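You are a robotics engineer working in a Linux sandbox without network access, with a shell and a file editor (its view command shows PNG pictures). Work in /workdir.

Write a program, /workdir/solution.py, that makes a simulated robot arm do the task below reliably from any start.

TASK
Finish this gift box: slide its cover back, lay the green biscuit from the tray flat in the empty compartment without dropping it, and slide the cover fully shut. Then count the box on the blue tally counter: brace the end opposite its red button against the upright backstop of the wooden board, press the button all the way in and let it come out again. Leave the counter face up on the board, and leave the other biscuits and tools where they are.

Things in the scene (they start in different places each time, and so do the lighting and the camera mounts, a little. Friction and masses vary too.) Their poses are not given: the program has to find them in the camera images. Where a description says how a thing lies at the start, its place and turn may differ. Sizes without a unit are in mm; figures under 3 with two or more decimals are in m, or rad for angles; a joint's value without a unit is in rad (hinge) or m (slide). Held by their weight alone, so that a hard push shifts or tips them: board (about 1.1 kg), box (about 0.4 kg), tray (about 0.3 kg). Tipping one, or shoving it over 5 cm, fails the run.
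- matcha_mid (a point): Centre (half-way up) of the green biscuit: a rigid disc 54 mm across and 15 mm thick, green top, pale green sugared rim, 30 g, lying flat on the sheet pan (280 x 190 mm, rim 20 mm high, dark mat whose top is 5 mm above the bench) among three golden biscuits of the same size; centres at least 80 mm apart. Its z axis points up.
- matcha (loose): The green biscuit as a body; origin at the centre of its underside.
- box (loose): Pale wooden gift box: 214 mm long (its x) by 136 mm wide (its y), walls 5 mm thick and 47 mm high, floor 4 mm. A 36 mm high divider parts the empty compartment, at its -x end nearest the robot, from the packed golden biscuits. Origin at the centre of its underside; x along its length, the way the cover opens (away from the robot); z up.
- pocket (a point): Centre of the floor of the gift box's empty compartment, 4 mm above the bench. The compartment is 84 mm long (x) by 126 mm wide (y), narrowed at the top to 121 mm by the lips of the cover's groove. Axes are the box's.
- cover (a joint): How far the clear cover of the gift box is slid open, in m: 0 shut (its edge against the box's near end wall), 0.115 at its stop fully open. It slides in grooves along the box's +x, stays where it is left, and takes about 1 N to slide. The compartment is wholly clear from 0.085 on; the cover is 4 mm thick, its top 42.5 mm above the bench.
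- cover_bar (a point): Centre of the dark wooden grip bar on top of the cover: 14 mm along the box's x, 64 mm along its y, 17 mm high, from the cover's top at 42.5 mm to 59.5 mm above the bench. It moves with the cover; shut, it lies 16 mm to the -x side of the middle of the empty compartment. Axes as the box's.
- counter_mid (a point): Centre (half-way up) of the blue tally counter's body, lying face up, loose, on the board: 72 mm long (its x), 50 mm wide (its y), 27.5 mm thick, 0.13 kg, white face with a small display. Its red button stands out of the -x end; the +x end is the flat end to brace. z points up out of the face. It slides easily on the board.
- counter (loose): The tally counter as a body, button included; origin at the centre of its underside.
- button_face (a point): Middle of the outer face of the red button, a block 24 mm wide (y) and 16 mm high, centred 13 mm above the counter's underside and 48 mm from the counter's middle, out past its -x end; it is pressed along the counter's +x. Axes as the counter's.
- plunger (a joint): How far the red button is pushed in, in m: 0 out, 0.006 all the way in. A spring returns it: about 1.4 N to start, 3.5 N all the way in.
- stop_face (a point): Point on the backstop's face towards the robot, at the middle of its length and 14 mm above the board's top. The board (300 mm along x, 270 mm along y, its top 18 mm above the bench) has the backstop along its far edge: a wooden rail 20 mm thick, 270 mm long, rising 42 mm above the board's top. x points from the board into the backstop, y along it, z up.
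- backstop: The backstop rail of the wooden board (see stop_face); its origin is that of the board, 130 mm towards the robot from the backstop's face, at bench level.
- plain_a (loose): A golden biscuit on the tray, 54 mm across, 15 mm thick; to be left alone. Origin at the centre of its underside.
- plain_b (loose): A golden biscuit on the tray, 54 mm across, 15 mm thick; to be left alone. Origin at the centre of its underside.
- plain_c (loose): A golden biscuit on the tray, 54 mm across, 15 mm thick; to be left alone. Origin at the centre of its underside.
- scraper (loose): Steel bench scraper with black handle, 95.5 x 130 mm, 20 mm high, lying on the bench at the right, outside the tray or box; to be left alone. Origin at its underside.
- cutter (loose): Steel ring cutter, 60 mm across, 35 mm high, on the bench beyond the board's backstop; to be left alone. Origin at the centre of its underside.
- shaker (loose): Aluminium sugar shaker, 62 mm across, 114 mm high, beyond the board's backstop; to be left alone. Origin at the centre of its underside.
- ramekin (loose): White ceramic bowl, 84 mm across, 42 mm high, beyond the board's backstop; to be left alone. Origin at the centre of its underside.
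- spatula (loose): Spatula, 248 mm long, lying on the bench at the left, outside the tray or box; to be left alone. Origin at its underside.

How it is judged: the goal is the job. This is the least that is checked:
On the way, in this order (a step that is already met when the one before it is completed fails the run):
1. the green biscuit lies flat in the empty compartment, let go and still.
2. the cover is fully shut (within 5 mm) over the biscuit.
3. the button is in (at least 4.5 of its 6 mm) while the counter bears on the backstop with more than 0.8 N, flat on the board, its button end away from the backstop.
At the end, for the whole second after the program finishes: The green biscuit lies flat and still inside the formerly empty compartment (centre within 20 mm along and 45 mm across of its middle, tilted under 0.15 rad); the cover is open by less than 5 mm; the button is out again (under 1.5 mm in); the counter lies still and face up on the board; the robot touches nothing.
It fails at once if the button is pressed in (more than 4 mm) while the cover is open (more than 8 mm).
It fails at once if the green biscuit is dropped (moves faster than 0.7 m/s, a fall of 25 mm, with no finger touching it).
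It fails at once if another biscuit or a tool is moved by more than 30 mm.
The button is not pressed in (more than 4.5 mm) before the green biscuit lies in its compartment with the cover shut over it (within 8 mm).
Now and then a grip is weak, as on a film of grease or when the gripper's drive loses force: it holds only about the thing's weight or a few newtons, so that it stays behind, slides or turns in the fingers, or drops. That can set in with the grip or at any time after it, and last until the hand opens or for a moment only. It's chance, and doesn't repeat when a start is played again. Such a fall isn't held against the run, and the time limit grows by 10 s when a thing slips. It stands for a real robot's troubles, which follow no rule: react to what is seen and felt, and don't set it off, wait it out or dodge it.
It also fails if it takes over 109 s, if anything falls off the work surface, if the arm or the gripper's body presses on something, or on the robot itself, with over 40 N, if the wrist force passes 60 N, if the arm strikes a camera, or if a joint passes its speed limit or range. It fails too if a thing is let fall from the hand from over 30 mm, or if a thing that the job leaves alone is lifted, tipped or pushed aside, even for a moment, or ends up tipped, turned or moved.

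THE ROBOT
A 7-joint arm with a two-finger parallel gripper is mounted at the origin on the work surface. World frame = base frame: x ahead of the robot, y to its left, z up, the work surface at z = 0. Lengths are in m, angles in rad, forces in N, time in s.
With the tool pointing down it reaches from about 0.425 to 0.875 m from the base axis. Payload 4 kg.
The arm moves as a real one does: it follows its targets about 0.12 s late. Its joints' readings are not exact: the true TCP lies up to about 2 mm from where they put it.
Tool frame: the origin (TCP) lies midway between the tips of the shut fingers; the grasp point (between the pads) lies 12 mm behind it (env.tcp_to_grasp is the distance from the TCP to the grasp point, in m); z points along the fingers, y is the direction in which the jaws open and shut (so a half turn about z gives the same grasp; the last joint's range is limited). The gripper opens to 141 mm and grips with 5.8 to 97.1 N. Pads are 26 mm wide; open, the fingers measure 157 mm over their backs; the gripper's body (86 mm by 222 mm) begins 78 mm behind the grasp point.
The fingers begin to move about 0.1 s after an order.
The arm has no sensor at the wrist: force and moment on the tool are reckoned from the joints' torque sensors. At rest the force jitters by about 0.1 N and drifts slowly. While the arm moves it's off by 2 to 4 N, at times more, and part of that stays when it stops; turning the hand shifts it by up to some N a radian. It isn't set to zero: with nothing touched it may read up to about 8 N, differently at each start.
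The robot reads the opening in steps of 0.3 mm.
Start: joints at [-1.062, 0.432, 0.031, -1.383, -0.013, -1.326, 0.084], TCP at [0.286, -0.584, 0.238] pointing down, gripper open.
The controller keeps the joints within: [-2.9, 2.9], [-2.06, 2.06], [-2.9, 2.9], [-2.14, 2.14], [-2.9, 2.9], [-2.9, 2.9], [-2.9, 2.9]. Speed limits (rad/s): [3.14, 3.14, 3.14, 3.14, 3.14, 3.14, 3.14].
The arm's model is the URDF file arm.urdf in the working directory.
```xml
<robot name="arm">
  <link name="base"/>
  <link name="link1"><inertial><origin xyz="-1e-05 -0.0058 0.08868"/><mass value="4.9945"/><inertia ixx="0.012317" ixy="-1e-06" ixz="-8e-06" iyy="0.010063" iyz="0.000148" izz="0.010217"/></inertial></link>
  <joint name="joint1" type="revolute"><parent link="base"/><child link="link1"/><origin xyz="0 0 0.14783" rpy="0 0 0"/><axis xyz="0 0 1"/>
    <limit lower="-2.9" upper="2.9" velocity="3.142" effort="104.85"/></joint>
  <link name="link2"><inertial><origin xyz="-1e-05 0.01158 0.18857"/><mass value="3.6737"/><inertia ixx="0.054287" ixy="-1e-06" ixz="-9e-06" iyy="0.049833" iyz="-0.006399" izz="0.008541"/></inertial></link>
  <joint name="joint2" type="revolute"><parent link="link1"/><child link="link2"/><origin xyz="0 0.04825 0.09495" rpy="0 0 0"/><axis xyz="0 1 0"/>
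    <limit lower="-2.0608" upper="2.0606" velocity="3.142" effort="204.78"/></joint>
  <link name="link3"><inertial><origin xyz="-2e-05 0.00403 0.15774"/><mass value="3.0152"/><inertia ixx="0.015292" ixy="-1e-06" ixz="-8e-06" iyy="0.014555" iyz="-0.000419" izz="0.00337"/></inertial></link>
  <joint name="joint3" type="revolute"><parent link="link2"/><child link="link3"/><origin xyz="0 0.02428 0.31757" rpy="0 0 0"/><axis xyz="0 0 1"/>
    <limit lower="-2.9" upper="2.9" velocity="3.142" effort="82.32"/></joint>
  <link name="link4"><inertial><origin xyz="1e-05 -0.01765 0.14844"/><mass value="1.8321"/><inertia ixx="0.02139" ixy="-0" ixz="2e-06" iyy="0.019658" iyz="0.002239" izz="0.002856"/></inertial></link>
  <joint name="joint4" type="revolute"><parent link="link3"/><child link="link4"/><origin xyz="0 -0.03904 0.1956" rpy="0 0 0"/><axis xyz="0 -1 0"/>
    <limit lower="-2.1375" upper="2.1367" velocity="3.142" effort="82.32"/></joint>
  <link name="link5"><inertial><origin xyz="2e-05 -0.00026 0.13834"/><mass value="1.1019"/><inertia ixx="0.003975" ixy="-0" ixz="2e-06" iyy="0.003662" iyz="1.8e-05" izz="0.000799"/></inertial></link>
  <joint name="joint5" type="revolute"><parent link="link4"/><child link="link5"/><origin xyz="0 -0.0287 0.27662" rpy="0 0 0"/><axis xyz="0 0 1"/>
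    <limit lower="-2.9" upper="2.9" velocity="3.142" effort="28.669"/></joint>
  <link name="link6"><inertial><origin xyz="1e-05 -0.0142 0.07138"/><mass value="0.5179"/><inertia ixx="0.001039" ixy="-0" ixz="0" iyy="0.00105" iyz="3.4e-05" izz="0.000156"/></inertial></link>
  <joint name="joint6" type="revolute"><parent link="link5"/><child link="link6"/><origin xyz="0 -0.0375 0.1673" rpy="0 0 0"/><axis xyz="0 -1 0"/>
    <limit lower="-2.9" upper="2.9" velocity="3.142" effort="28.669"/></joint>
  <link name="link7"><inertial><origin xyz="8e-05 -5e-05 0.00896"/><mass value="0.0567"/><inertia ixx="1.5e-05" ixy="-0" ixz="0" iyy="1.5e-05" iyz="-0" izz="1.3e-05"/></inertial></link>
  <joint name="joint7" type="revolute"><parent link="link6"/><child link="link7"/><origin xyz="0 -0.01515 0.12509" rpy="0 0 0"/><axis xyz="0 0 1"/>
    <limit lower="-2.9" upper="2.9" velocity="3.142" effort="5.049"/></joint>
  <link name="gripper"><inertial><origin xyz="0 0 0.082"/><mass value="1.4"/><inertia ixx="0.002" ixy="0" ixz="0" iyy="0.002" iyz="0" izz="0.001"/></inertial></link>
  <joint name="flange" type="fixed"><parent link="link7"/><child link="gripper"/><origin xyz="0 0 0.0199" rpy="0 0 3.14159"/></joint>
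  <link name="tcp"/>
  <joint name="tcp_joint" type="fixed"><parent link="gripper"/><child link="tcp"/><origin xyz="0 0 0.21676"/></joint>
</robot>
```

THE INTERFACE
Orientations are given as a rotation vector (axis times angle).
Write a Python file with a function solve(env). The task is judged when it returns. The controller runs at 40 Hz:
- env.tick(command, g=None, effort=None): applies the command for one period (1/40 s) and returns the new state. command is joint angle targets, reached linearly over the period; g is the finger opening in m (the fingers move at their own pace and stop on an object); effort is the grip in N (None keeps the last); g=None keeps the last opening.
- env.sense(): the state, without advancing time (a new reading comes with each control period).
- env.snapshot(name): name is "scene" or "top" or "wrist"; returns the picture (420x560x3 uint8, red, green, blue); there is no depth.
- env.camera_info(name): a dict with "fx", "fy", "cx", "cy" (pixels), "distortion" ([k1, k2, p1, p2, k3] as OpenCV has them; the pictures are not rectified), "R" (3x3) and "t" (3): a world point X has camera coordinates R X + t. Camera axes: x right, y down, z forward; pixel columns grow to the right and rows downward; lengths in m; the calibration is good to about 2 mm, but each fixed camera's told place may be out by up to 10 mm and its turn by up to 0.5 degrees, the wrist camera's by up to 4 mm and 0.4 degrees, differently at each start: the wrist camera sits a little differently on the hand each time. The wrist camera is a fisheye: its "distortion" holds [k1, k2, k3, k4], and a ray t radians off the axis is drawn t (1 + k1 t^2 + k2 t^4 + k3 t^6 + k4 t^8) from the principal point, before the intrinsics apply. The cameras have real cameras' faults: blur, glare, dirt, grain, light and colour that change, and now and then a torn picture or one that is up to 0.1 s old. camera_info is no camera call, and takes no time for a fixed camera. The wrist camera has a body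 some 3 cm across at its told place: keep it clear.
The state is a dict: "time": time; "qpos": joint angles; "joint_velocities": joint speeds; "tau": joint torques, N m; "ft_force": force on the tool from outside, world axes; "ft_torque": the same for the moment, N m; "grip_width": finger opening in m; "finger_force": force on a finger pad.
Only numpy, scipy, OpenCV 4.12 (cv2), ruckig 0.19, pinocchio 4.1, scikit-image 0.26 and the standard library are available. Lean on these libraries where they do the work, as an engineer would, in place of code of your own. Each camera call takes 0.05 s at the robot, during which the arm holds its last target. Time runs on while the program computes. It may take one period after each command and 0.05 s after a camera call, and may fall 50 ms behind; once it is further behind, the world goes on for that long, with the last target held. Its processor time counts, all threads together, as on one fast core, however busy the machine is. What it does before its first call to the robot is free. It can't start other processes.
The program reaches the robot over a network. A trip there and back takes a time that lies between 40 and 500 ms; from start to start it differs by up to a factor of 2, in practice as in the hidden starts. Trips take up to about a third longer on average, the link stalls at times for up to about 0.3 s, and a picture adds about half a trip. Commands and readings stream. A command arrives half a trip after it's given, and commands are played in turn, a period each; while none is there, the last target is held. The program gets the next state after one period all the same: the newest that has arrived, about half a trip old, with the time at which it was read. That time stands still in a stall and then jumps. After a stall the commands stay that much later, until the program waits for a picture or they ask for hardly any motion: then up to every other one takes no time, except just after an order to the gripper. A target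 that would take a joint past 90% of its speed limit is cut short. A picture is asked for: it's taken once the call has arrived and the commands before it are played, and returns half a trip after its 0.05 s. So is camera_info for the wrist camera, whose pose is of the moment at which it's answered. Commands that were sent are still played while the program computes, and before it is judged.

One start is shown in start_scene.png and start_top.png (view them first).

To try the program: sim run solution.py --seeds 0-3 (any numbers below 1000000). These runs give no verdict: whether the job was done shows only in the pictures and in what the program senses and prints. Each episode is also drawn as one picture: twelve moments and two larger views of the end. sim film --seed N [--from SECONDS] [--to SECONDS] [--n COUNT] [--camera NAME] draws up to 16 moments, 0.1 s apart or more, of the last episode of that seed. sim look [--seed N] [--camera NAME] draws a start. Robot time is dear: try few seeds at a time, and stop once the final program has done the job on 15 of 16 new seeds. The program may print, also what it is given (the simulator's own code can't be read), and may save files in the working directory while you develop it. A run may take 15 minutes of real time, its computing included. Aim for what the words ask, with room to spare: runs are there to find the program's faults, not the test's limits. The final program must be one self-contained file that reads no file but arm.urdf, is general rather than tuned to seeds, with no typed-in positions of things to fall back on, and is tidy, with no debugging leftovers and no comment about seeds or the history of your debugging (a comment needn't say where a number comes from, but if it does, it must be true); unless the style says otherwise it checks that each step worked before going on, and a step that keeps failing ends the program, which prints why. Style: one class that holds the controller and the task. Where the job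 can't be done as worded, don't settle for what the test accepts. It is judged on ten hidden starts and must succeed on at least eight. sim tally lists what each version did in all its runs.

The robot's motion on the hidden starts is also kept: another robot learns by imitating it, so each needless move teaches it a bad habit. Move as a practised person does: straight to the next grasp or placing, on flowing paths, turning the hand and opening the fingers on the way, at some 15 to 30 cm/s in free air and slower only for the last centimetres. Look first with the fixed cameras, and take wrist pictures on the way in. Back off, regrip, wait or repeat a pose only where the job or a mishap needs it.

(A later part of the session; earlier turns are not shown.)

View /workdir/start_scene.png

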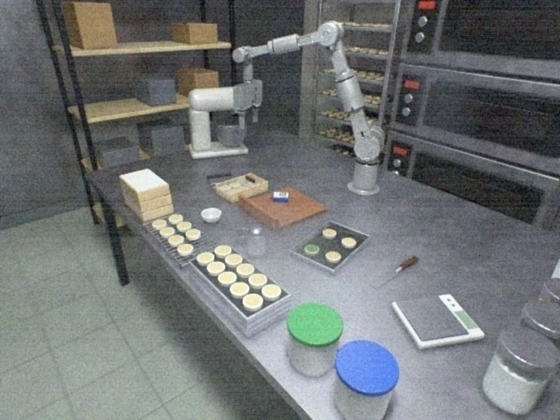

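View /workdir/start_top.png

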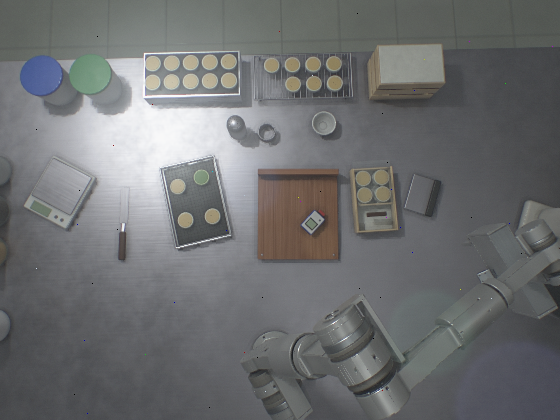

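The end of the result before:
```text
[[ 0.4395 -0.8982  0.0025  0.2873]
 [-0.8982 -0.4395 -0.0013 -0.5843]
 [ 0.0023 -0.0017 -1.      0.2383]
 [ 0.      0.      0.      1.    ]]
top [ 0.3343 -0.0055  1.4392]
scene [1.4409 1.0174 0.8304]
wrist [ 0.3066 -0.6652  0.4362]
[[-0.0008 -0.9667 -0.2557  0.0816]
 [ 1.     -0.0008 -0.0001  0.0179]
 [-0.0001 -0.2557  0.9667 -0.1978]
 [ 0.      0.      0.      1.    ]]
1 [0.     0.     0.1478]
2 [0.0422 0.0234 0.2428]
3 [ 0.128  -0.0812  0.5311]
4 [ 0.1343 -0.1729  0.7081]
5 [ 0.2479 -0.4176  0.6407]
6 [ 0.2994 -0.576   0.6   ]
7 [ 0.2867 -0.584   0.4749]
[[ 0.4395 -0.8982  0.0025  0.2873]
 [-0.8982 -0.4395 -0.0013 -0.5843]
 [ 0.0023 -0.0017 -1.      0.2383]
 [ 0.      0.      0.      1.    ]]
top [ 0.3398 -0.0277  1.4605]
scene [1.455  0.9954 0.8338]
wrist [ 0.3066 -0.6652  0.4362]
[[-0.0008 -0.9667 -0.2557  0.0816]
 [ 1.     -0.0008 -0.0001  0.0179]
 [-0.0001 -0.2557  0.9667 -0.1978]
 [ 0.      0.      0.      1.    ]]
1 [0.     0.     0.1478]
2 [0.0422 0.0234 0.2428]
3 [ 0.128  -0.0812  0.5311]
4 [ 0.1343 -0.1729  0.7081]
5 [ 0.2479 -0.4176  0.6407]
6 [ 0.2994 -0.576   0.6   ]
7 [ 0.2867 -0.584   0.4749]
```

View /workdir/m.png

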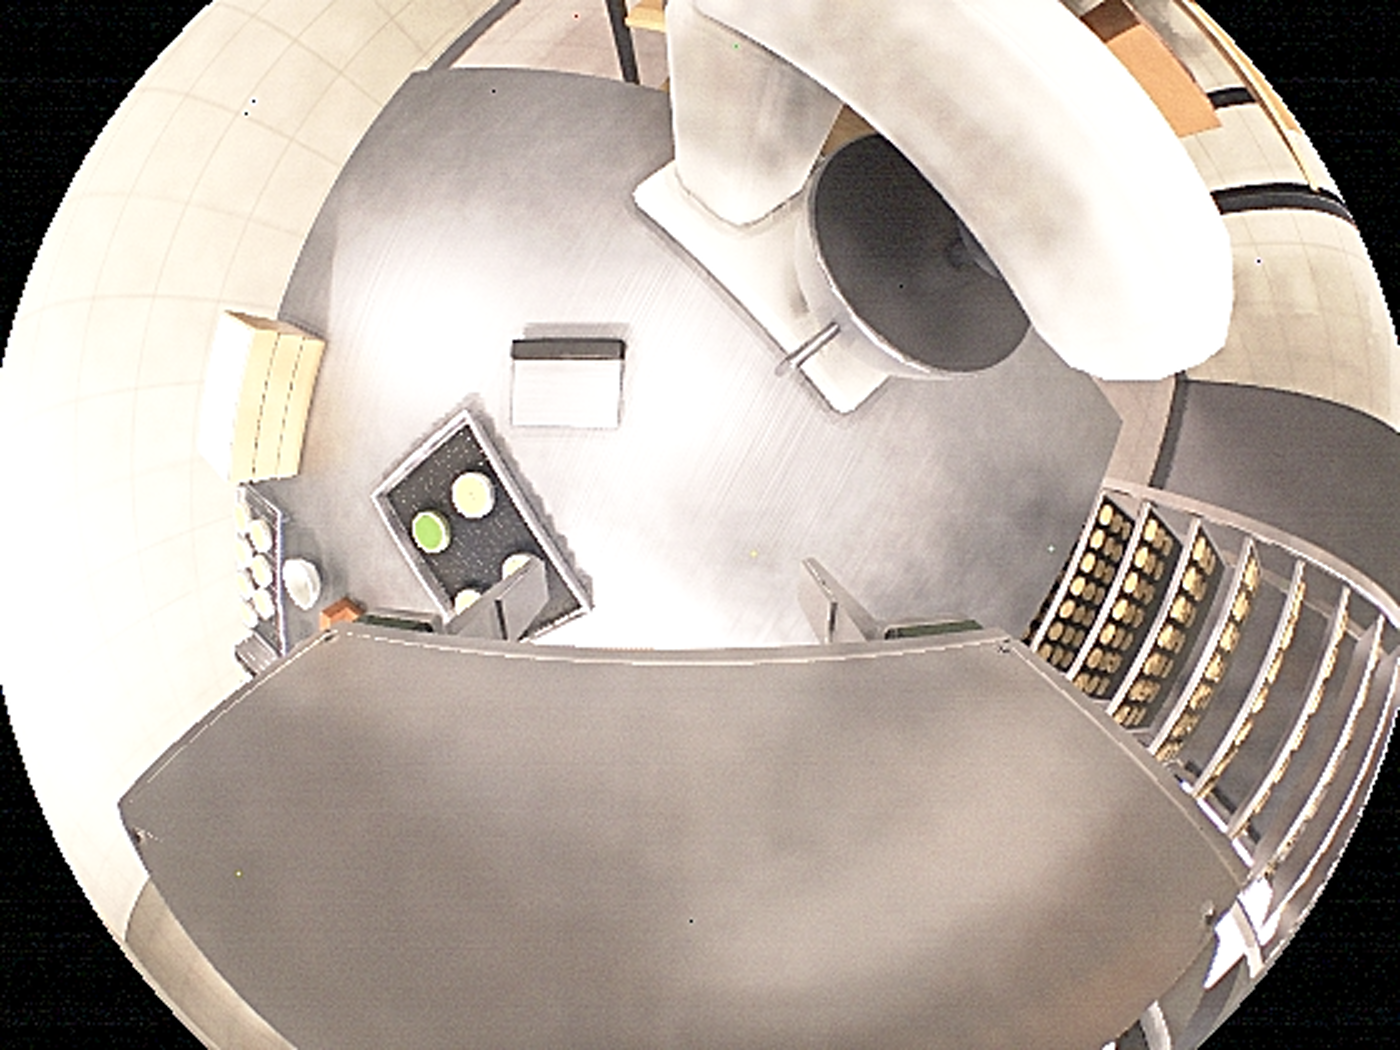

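```bash
cd /workdir; mkdir -p tops; for s in $(seq 0 47); do p=$(sim look --seed $s --camera top | awk '{print $2}'); mv $p tops/$s.png; done; python -c "
import cv2,numpy as np
ims=[cv2.imread(f'tops/{i}.png')[100:310,90:490] for i in range(7,47)]
cv2.imwrite('m.png',np.vstack([np.hstack(ims[i:i+5]) for i in range(0,40,5)]))"; sim tally
```

View /workdir/m.png

```text
version 1, probe0.py: 2 runs, on seeds 0-1; peak wrist force 0 N, highest fall 0 mm, largest shift of a thing to be left alone 0 mm
The program as it stands hasn't run.
```

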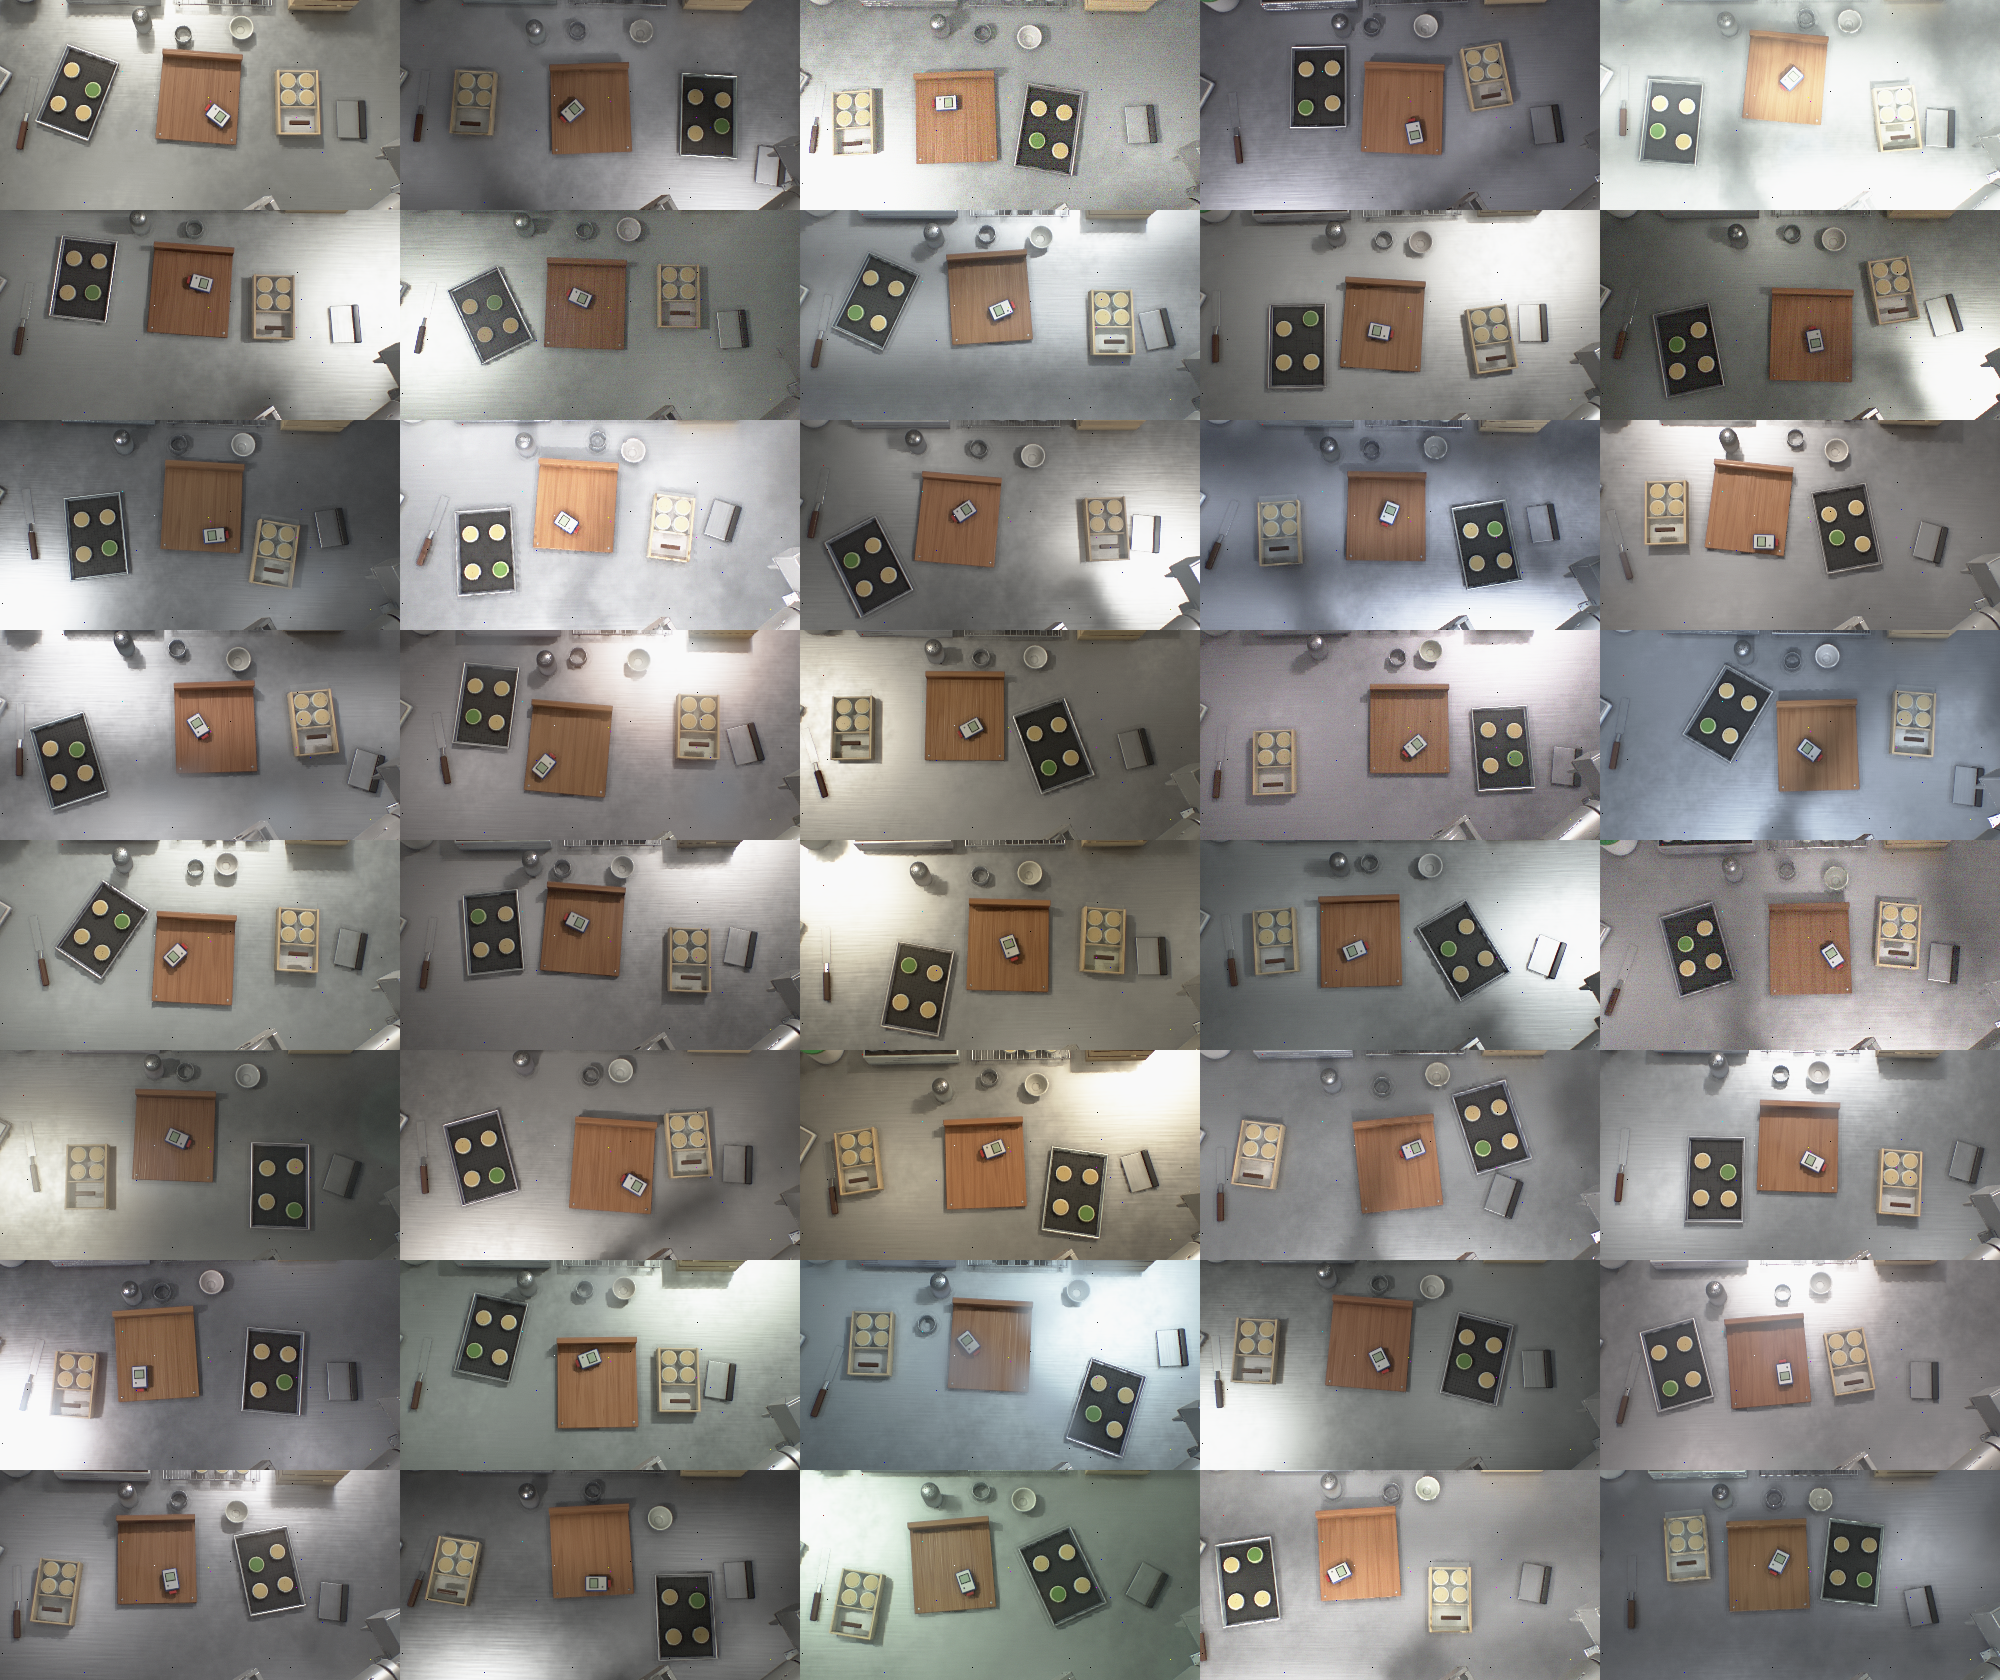

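```bash
cd /workdir; cat > vis0.py <<'E'
import numpy as np, cv2, pickle, glob, time
def rot(a): c,s=np.cos(a),np.sin(a); return np.array([[c,-s],[s,c]])
class View:
    def __init__(s,img,ci,fish=False):
        s.raw=img; s.img=cv2.medianBlur(img,3).astype(np.float32) if False else img.astype(np.float32); s.ci=ci; s.fish=fish; s.R=np.array(ci['R']); s.t=np.array(ci['t'])
        s.eye=-s.R.T@s.t
    def project(s,P):
        c=P@s.R.T+s.t; k=s.ci['distortion']; r=np.hypot(c[...,0],c[...,1])+1e-9
        if s.fish:
            t=np.arctan2(r,c[...,2]); t2=t*t; g=t*(1+t2*(k[0]+t2*(k[1]+t2*(k[2]+t2*k[3]))))/r
        else:
            r2=(r/c[...,2])**2; g=(1+r2*(k[0]+r2*(k[1]+r2*k[4])))/c[...,2]
        return np.stack([c[...,0]*g*s.ci['fx']+s.ci['cx'],c[...,1]*g*s.ci['fy']+s.ci['cy']],-1).astype(np.float32)
    def plan(s,pose,z,half,res):
        u=np.arange(-half[0],half[0]+res/2,res); v=np.arange(-half[1],half[1]+res/2,res)
        g=np.stack(np.meshgrid(u,v,indexing='ij'),-1)@rot(pose[2]).T+pose[:2]
        P=np.dstack([g,np.full(g.shape[:2],z)])
        return cv2.remap(s.img,s.project(P),None,cv2.INTER_LINEAR),g
def nominal():
    Ds=[pickle.load(open(p,'rb'))['top'][1] for p in glob.glob('data/p0*')]
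    return Ds[0]
def match(ch,g,res,shape,half,yaws):
    n=int(np.ceil(max(half)/res)); best=(-1,None)
    for a in yaws:
        h=np.ceil(np.abs(rot(a))@half/res).astype(int)
        p=np.stack(np.meshgrid(np.arange(-h[0],h[0]+1)*res,np.arange(-h[1],h[1]+1)*res,indexing='ij'),-1)@rot(a)
        T=cv2.GaussianBlur(shape(p[...,0],p[...,1]).astype(np.float32),(0,0),.8)
        r=cv2.matchTemplate(ch,T,cv2.TM_CCOEFF_NORMED); i,j=np.unravel_index(r.argmax(),r.shape)
        if r[i,j]>best[0]: best=(r[i,j],np.r_[g[i+h[0],j+h[1]],a])
    return best
rect=lambda x,y,a,b:(abs(x)<a)&(abs(y)<b)
def boxshape(x,y):
    t=rect(x,y,.107,.068)&~rect(x,y,.101,.062)|rect(x+.016,y,.003,.068)
    for cx in(.016,.073):
        for cy in(-.03,.03): t=t|(np.hypot(x-cx,y-cy)<.025)
    return t
def coarse(v):
    res=.004
    I,g=v.plan(np.array([.62,0,0]),.025,(.34,.66),res)
    I=I*(128/np.median(I.reshape(-1,3),0)); R,G,B=cv2.split(I)
    out={}
    out['board']=match(np.clip(R-G,0,40),g,res,lambda x,y:rect(x,y,.15,.135),np.array([.17,.155]),np.radians(np.arange(-16,17,4)))
    out['box']=match(np.clip(np.minimum(G,R)-B-np.maximum(R-G-15,0),0,50),g,res,boxshape,np.array([.12,.08]),np.radians(np.arange(-20,21,4)))
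    out['green']=match(np.clip(G-np.maximum(R,B),0,None)+np.random.rand(*R.shape).astype('f')*3,g,res,lambda x,y:np.hypot(x,y)<.025,np.array([.045,.045]),[0])
    return out
if __name__=='__main__':
    ci=nominal(); A=[];Bd=[]
    for s in range(48):
        v=View(cv2.imread(f'tops/{s}.png')[...,::-1],ci); t=time.time(); o=coarse(v)
        print(s,{k:(round(float(a),2),b.round(3).tolist()) for k,(a,b) in o.items()},round(time.time()-t,2))
        A.append(v.plan(o['box'][1],.03,(.14,.09),.001)[0][::-1,::-1])
    A=np.array(A); A[-1]=A.mean(0)
    cv2.imwrite('m.png',np.vstack([np.hstack(A[i:i+12]) for i in range(0,48,12)])[...,::-1])
E
python vis0.py
```

View /workdir/m.png

```text
0 {'board': (0.84, [0.584, -0.06, -0.14]), 'box': (1.0, [0.728, 0.476, -0.209]), 'green': (0.96, [0.56, -0.404, 0.0])} 0.06
1 {'board': (0.87, [0.584, 0.108, 0.14]), 'box': (0.84, [0.4, -0.312, 0.0]), 'green': (0.98, [0.444, 0.44, 0.0])} 0.02
2 {'board': (0.84, [0.576, -0.032, -0.14]), 'box': (1.0, [0.676, 0.36, -0.349]), 'green': (0.94, [0.4, -0.392, 0.0])} 0.02
3 {'board': (0.85, [0.568, -0.06, 0.07]), 'box': (0.82, [0.576, 0.368, 0.14]), 'green': (0.97, [0.5, -0.356, 0.0])} 0.02
4 {'board': (0.84, [0.452, 0.056, 0.0]), 'box': (0.92, [0.46, -0.22, 0.0]), 'green': (0.97, [0.416, 0.452, 0.0])} 0.02
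5 {'board': (0.89, [0.544, 0.092, -0.07]), 'box': (1.0, [0.716, 0.456, -0.279]), 'green': (0.96, [0.568, -0.408, 0.0])} 0.02
6 {'board': (0.83, [0.548, 0.092, -0.07]), 'box': (0.55, [0.4, 0.388, 0.0]), 'green': (0.92, [0.6, -0.288, 0.0])} 0.02
7 {'board': (0.88, [0.54, -0.068, -0.07]), 'box': (0.86, [0.52, -0.4, 0.0]), 'green': (0.98, [0.556, 0.292, 0.0])} 0.03
8 {'board': (0.89, [0.5, -0.036, 0.07]), 'box': (1.0, [0.748, 0.424, 0.0]), 'green': (0.97, [0.44, -0.476, 0.0])} 0.02
9 {'board': (0.88, [0.468, 0.08, 0.07]), 'box': (0.84, [0.444, 0.424, 0.07]), 'green': (0.91, [0.388, -0.192, 0.0])} 0.02
10 {'board': (0.89, [0.5, -0.08, -0.07]), 'box': (1.0, [0.676, 0.44, 0.14]), 'green': (0.99, [0.496, 0.248, 0.0])} 0.02
11 {'board': (0.87, [0.604, -0.02, -0.07]), 'box': (1.0, [0.68, 0.372, -0.209]), 'green': (0.96, [0.416, 0.408, 0.0])} 0.02
12 {'board': (0.87, [0.596, -0.04, -0.07]), 'box': (0.89, [0.54, -0.32, 0.0]), 'green': (0.97, [0.58, 0.296, 0.0])} 0.02
13 {'board': (0.87, [0.548, -0.02, -0.07]), 'box': (0.79, [0.576, -0.336, -0.07]), 'green': (0.95, [0.548, 0.288, 0.0])} 0.02
14 {'board': (0.82, [0.568, -0.032, 0.14]), 'box': (0.88, [0.488, -0.448, 0.0]), 'green': (0.97, [0.512, 0.416, 0.0])} 0.02
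15 {'board': (0.9, [0.48, -0.012, -0.07]), 'box': (1.0, [0.704, 0.348, -0.279]), 'green': (0.98, [0.492, 0.232, 0.0])} 0.02
16 {'board': (0.77, [0.452, -0.108, 0.0]), 'box': (0.88, [0.596, -0.388, 0.14]), 'green': (0.95, [0.404, 0.34, 0.0])} 0.03
17 {'board': (0.9, [0.576, -0.076, -0.07]), 'box': (1.0, [0.744, 0.428, -0.14]), 'green': (0.99, [0.428, 0.232, 0.0])} 0.02
18 {'board': (0.89, [0.576, 0.012, -0.07]), 'box': (1.0, [0.724, 0.508, -0.07]), 'green': (0.97, [0.356, 0.26, 0.0])} 0.02
19 {'board': (0.91, [0.528, 0.072, -0.07]), 'box': (1.0, [0.728, 0.54, -0.209]), 'green': (0.98, [0.384, 0.424, 0.0])} 0.02
20 {'board': (0.89, [0.54, -0.024, 0.0]), 'box': (1.0, [0.728, 0.424, -0.209]), 'green': (0.98, [0.496, -0.388, 0.0])} 0.02
21 {'board': (0.89, [0.568, 0.1, -0.14]), 'box': (0.9, [0.548, 0.384, 0.07]), 'green': (0.98, [0.468, -0.192, 0.0])} 0.03
22 {'board': (0.86, [0.54, -0.12, 0.07]), 'box': (1.0, [0.612, 0.144, -0.349]), 'green': (0.98, [0.456, 0.344, 0.0])} 0.03
23 {'board': (0.88, [0.468, 0.036, -0.07]), 'box': (0.84, [0.54, -0.404, -0.07]), 'green': (0.98, [0.568, 0.36, 0.0])} 0.02
24 {'board': (0.87, [0.576, 0.048, 0.0]), 'box': (0.87, [0.528, 0.432, 0.0]), 'green': (0.99, [0.4, -0.232, 0.0])} 0.03
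25 {'board': (0.83, [0.532, -0.1, 0.0]), 'box': (0.82, [0.412, 0.352, 0.07]), 'green': (0.95, [0.432, -0.456, 0.0])} 0.03
26 {'board': (0.87, [0.476, -0.128, 0.07]), 'box': (1.0, [0.736, 0.356, -0.07]), 'green': (0.98, [0.536, 0.24, 0.0])} 0.03
27 {'board': (0.89, [0.464, -0.052, -0.07]), 'box': (0.93, [0.528, -0.4, -0.07]), 'green': (0.98, [0.588, 0.196, 0.0])} 0.02
28 {'board': (0.88, [0.564, -0.012, -0.07]), 'box': (1.0, [0.604, 0.496, 0.0]), 'green': (0.97, [0.604, 0.344, 0.0])} 0.02
29 {'board': (0.85, [0.512, -0.096, -0.07]), 'box': (1.0, [0.664, 0.3, -0.209]), 'green': (0.99, [0.436, 0.236, 0.0])} 0.02
30 {'board': (0.88, [0.524, 0.064, 0.07]), 'box': (1.0, [0.74, -0.244, -0.209]), 'green': (0.98, [0.496, -0.232, 0.0])} 0.02
31 {'board': (0.84, [0.496, -0.104, 0.07]), 'box': (0.86, [0.544, -0.404, -0.07]), 'green': (0.95, [0.508, 0.316, 0.0])} 0.03
32 {'board': (0.86, [0.576, 0.016, -0.07]), 'box': (1.0, [0.7, 0.36, -0.349]), 'green': (0.96, [0.328, -0.384, 0.0])} 0.02
33 {'board': (0.89, [0.476, -0.112, -0.07]), 'box': (1.0, [0.684, 0.144, -0.209]), 'green': (0.99, [0.436, 0.276, 0.0])} 0.02
34 {'board': (0.9, [0.484, -0.02, 0.07]), 'box': (0.84, [0.484, 0.408, 0.14]), 'green': (0.71, [0.328, -0.356, 0.0])} 0.03
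35 {'board': (0.9, [0.48, -0.064, 0.14]), 'box': (1.0, [0.748, 0.344, 0.0]), 'green': (0.98, [0.532, -0.352, 0.0])} 0.03
36 {'board': (0.81, [0.536, -0.064, -0.07]), 'box': (1.0, [0.604, 0.436, -0.209]), 'green': (0.99, [0.448, 0.172, 0.0])} 0.03
37 {'board': (0.87, [0.548, 0.08, 0.07]), 'box': (1.0, [0.704, 0.344, -0.209]), 'green': (0.98, [0.452, -0.352, 0.0])} 0.03
38 {'board': (0.86, [0.452, -0.06, 0.0]), 'box': (0.92, [0.46, -0.336, 0.0]), 'green': (0.98, [0.552, 0.356, 0.0])} 0.03
39 {'board': (0.8, [0.584, -0.036, -0.07]), 'box': (1.0, [0.772, 0.552, -0.07]), 'green': (0.98, [0.348, -0.38, 0.0])} 0.03
40 {'board': (0.87, [0.584, 0.036, -0.07]), 'box': (0.86, [0.552, 0.424, -0.07]), 'green': (0.97, [0.52, -0.288, 0.0])} 0.02
41 {'board': (0.8, [0.52, 0.04, 0.14]), 'box': (1.0, [0.728, 0.376, 0.0]), 'green': (0.98, [0.424, 0.364, 0.0])} 0.03
42 {'board': (0.86, [0.564, 0.076, 0.07]), 'box': (1.0, [0.712, 0.448, -0.209]), 'green': (0.98, [0.544, -0.26, 0.0])} 0.02
43 {'board': (0.89, [0.596, -0.04, 0.07]), 'box': (1.0, [0.752, 0.276, -0.07]), 'green': (0.98, [0.424, -0.396, 0.0])} 0.02
44 {'board': (0.85, [0.544, 0.092, 0.14]), 'box': (1.0, [0.692, 0.468, -0.279]), 'green': (0.98, [0.444, -0.264, 0.0])} 0.02
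45 {'board': (0.89, [0.584, 0.072, 0.07]), 'box': (0.81, [0.428, -0.24, 0.0]), 'green': (0.97, [0.572, 0.424, 0.0])} 0.02
46 {'board': (0.9, [0.544, 0.04, 0.07]), 'box': (0.97, [0.704, 0.54, 0.0]), 'green': (0.96, [0.492, -0.288, 0.0])} 0.03
47 {'board': (0.83, [0.544, 0.052, -0.07]), 'box': (0.84, [0.588, -0.38, 0.0]), 'green': (0.98, [0.532, 0.4, 0.0])} 0.02
[ WARN:0@1.744] global loadsave.cpp:1063 imwrite_ Unsupported depth image for selected encoder is fallbacked to CV_8U.
```

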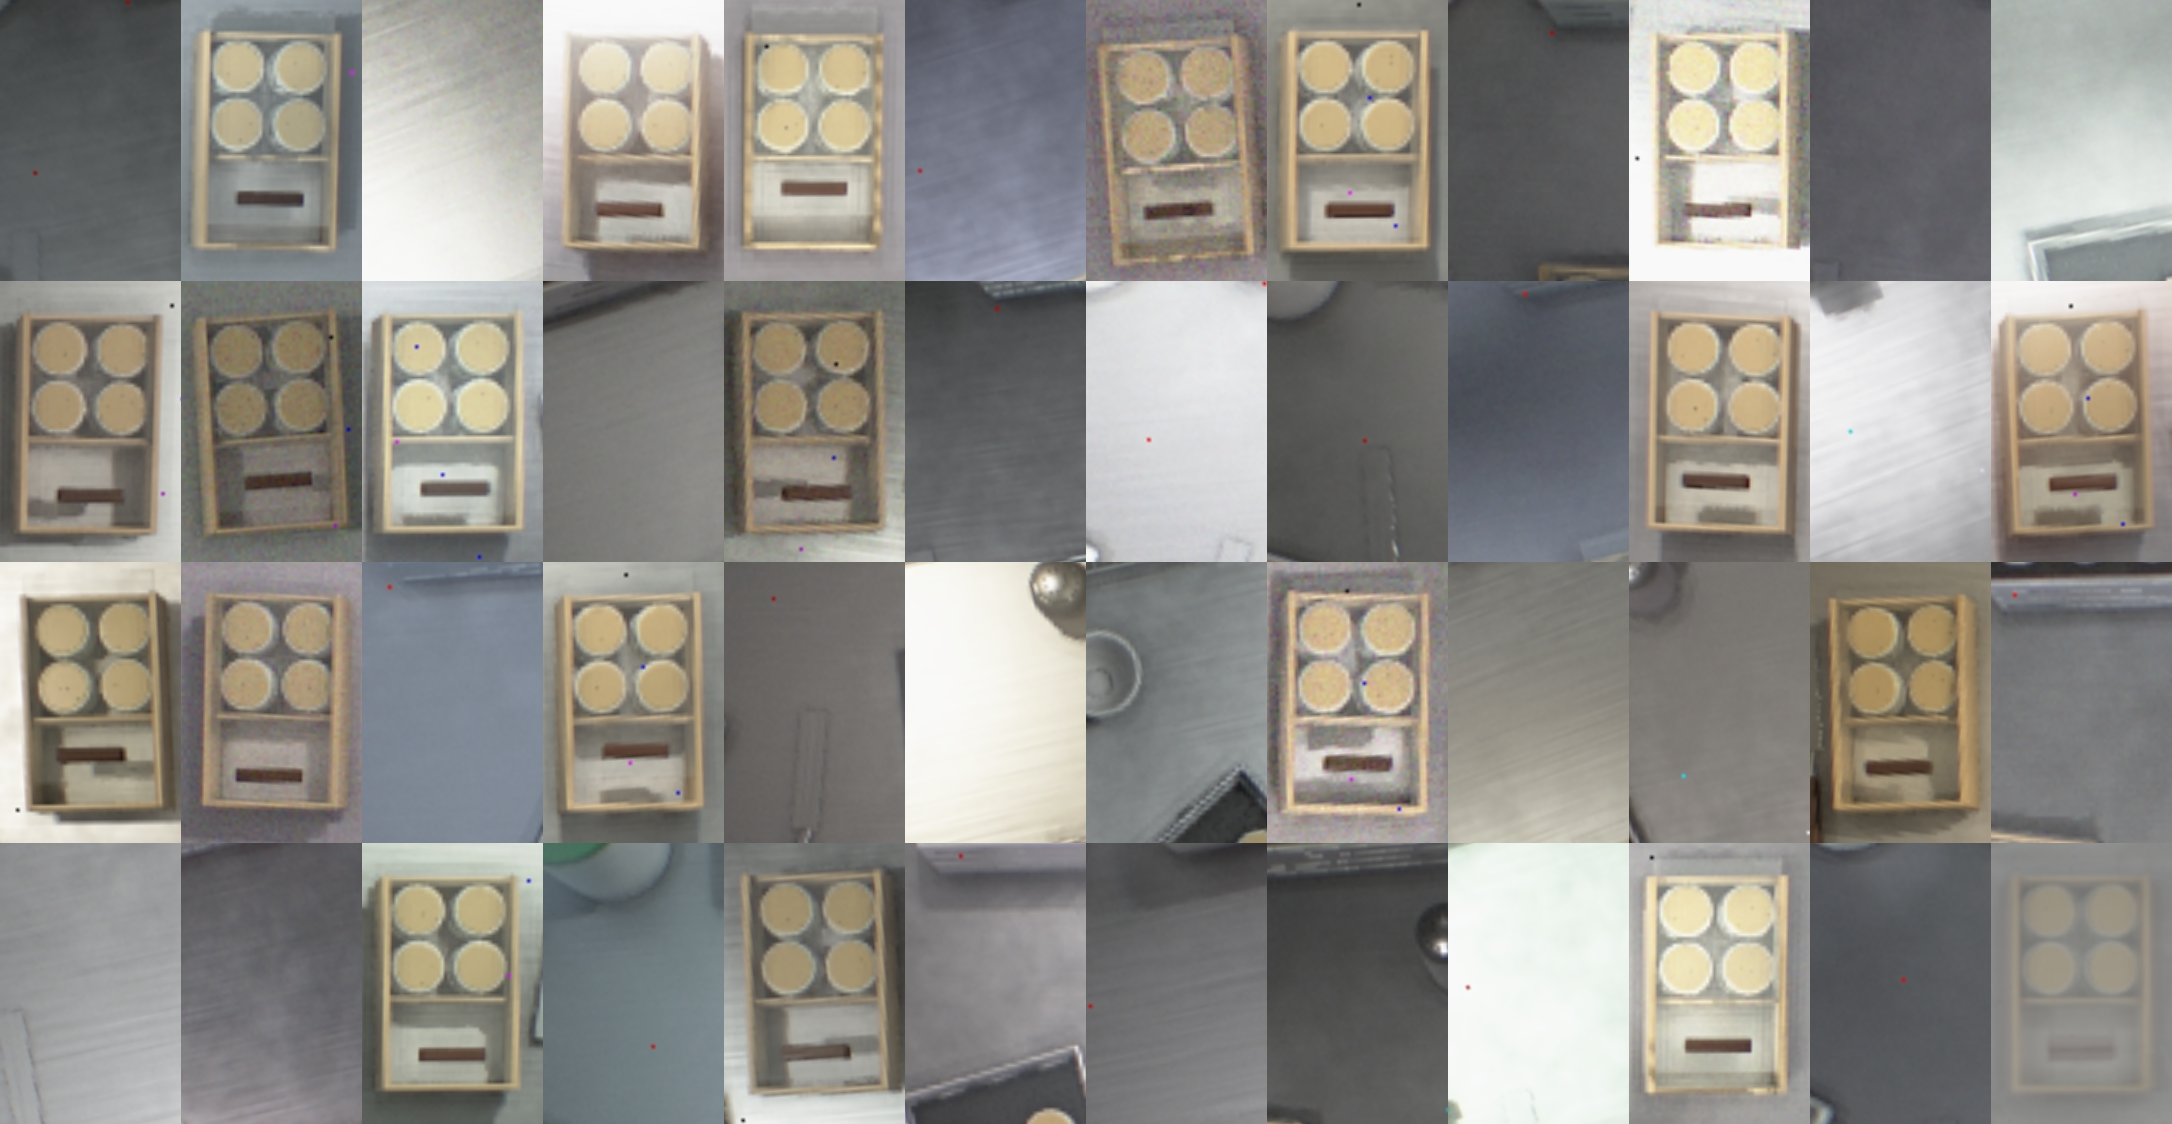

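```bash
cd /workdir; python - <<'E'
s=open('vis0.py').read()
s=s.replace("r=cv2.matchTemplate(ch,T,cv2.TM_CCOEFF_NORMED);","""T=(T-T.mean())/T.std()/T.size; k=T.shape[::-1]
        var=(cv2.blur(ch*ch,k)-cv2.blur(ch,k)**2)[h[0]:-h[0],h[1]:-h[1]]
        r=cv2.matchTemplate(ch,T,cv2.TM_CCORR)/np.sqrt(var+9);""").replace("+np.random.rand(*R.shape).astype('f')*3","")
open('vis0.py','w').write(s)
E
python vis0.py 2>&1| awk '{print $1,$3,$8,$13}' | xargs -n 16
cat > mot0.py <<'E'
import pinocchio as pin
from scipy.ndimage import convolve1d
DT=.025
class Arm:
    def __init__(s,env):
        s.m=pin.buildModelFromUrdf('arm.urdf'); s.d=s.m.createData(); s.f=s.m.getFrameId('tcp'); s.env=env; s.log=[]; s.shots=[]
        s.st=env.sense(); s.q=s.st['qpos'].copy(); T=s.fk(s.q); s.p=np.r_[T[:3,3],np.arctan2(T[1,0],T[0,0])]
    def fk(s,q):
        pin.framesForwardKinematics(s.m,s.d,q); return s.d.oMf[s.f].homogeneous.copy()
    def ik(s,p,q):
        c,n=np.cos(p[3]),np.sin(p[3]); R=np.array([[c,n,0],[n,-c,0],[0,0,-1]])
        for it in range(4):
            T=s.fk(q); e=np.r_[p[:3]-T[:3,3],pin.log3(R@T[:3,:3].T),-.02*q[2]*(it==0)]
            J=np.vstack([pin.computeFrameJacobian(s.m,s.d,q,s.f,pin.LOCAL_WORLD_ALIGNED),np.eye(7)[2]])
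            q=q+np.linalg.solve(J.T@J+1e-6*np.eye(7),J.T@e)
        return q
    def tick(s,p,g=None,effort=None):
        s.q=s.ik(p,s.q); s.p=np.array(p); s.st=s.env.tick(s.q,g,effort); s.log.append((s.p,s.fk(s.st['qpos'])[:3,3],s.st))
    def move(s,legs,g=None,effort=None,blend=15):
        P=[s.p]
        for p,v in legs:
            p=np.array(p,float); a=P[-1]; n=int(np.ceil(max(np.linalg.norm(p[:3]-a[:3])/v,abs(p[3]-a[3])/1.5)/DT))
            P+=list(np.linspace(a,p,max(n,1)+1)[1:])
        P=np.array([P[0]]*(blend//2)+P+[P[-1]]*(blend//2)); r=np.hypot(P[:,0],P[:,1]); P[:,:2]*=np.maximum(1,.43/r)[:,None]
        w=np.hanning(blend+2)[1:-1]
        for p in convolve1d(P,w/w.sum(),axis=0,mode='nearest')[1:]: s.tick(p,g,effort); g=effort=None
    def hold(s,t,g=None,effort=None):
        for _ in range(round(t/DT)): s.tick(s.p,g,effort); g=effort=None
    def snap(s,tag,name='wrist'):
        s.hold(.15); img=s.env.snapshot(name); s.st=s.env.sense(); ci=s.env.camera_info(name)
        s.shots.append(dict(tag=tag,name=name,img=img,ci=ci,st=s.st,p=s.p.copy(),T=s.fk(s.st['qpos']))); return View(img,ci,name=='wrist')
E
sed '/^if __name__/,$d' vis0.py > probe1.py; cat mot0.py >> probe1.py; cat >> probe1.py <<'E'
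def solve(env):
    a=Arm(env); o=coarse(a.snap('top','top')); print(o)
    box=o['box'][1]; gr=o['green'][1]; bd=o['board'][1]
    xy=box[:2]+rot(box[2])@[-.095,0]
    a.move([((*xy,.11,box[2]),.28)],g=0); a.snap('box')
    a.move([((*gr[:2],.09,0),.28)],g=.075); a.snap('green')
    xy=bd[:2]+rot(bd[2])@[-.04,0]
    a.move([((*xy,.11,bd[2]),.28)]); a.snap('board')
    a.hold(.5,g=0);a.hold(.6);a.snap('shut')
    key='%.3f_%.3f'%(bd[0],gr[1])
    print(key); pickle.dump(dict(o=o,shots=a.shots,log=a.log),open(f'data/p1_{key}.pkl','wb'))
E
sim run probe1.py --seeds 0-3
```

```text
[ global image fallbacked 0 (0.83, (0.86, (0.93, 1 (0.86, (0.81, (0.96, 2 (0.82, (0.82, (0.91,
3 (0.82, (0.8, (0.94, 4 (0.82, (0.9, (0.94, 5 (0.86, (0.76, (0.93, 6 (0.81, (0.54, (0.9,
7 (0.86, (0.84, (0.96, 8 (0.88, (0.83, (0.93, 9 (0.86, (0.8, (0.88, 10 (0.88, (0.86, (0.97,
11 (0.84, (0.53, (0.91, 12 (0.86, (0.85, (0.9, 13 (0.85, (0.75, (0.88, 14 (0.79, (0.86, (0.94,
15 (0.87, (0.85, (0.93, 16 (0.76, (0.85, (0.93, 17 (0.87, (0.87, (0.97, 18 (0.87, (0.64, (0.93,
19 (0.89, (0.8, (0.95, 20 (0.87, (0.86, (0.96, 21 (0.88, (0.87, (0.95, 22 (0.84, (0.84, (0.95,
23 (0.85, (0.81, (0.94, 24 (0.85, (0.85, (0.96, 25 (0.8, (0.8, (0.92, 26 (0.86, (0.86, (0.96,
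27 (0.88, (0.9, (0.94, 28 (0.86, (0.86, (0.93, 29 (0.83, (0.84, (0.96, 30 (0.87, (0.81, (0.96,
31 (0.82, (0.84, (0.93, 32 (0.83, (0.81, (0.93, 33 (0.88, (0.82, (0.97, 34 (0.88, (0.81, (0.7,
35 (0.88, (0.82, (0.95, 36 (0.79, (0.88, (0.95, 37 (0.86, (0.84, (0.95, 38 (0.84, (0.9, (0.94,
39 (0.78, (0.79, (0.93, 40 (0.85, (0.84, (0.94, 41 (0.77, (0.88, (0.94, 42 (0.84, (0.84, (0.96,
43 (0.88, (0.85, (0.95, 44 (0.82, (0.79, (0.95, 45 (0.87, (0.79, (0.95, 46 (0.88, (0.86, (0.94,
47 (0.81, (0.81, (0.93,
seed 0: ran (15.2 s)
  peaks (forces smoothed over 0.04 s; joint_speed as a share of its limit): {'wrist_N': 3.14, 'joint_speed': 0.29}
  printed:
    {'board': (np.float32(0.8253103), array([ 0.584     , -0.06      , -0.13962634])), 'box': (np.float32(0.86429536), array([ 0.436     ,  0.452     , -0.13962634])), 'green': (np.float32(0.9279399), array([ 0.56 , -0.404,  0.   ]))}
    0.584_-0.404
seed 1: ran (11.02 s)
  peaks (forces smoothed over 0.04 s; joint_speed as a share of its limit): {'wrist_N': 3.75, 'joint_speed': 0.25}
  printed:
    {'board': (np.float32(0.8845424), array([0.58      , 0.104     , 0.13962634])), 'box': (np.float32(0.8108933), array([ 0.4  , -0.312,  0.   ])), 'green': (np.float32(0.9621419), array([0.44 , 0.428, 0.   ]))}
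    0.580_0.428
seed 2: ran (13.56 s)
  peaks (forces smoothed over 0.04 s; joint_speed as a share of its limit): {'wrist_N': 4.9, 'joint_speed': 0.29}
  printed:
    {'board': (np.float32(0.83801234), array([ 0.572     , -0.004     , -0.13962634])), 'box': (np.float32(0.8344737), array([0.4  , 0.324, 0.   ])), 'green': (np.float32(0.92339474), array([ 0.396, -0.356,  0.   ]))}
    0.572_-0.356
seed 3: ran (13.07 s)
  peaks (forces smoothed over 0.04 s; joint_speed as a share of its limit): {'wrist_N': 3.94, 'joint_speed': 0.23}
  printed:
    {'board': (np.float32(0.8210894), array([ 0.544     , -0.072     ,  0.06981317])), 'box': (np.float32(0.8012717), array([0.548     , 0.364     , 0.13962634])), 'green': (np.float32(0.9457928), array([ 0.48 , -0.368,  0.   ]))}
    0.544_-0.368
seed 0 drawn, picture: /workdir/pics/film_6_0.png
seed 1 drawn, picture: /workdir/pics/film_6_1.png
seed 2 drawn, picture: /workdir/pics/film_6_2.png
seed 3 drawn, picture: /workdir/pics/film_6_3.png
4 run
```

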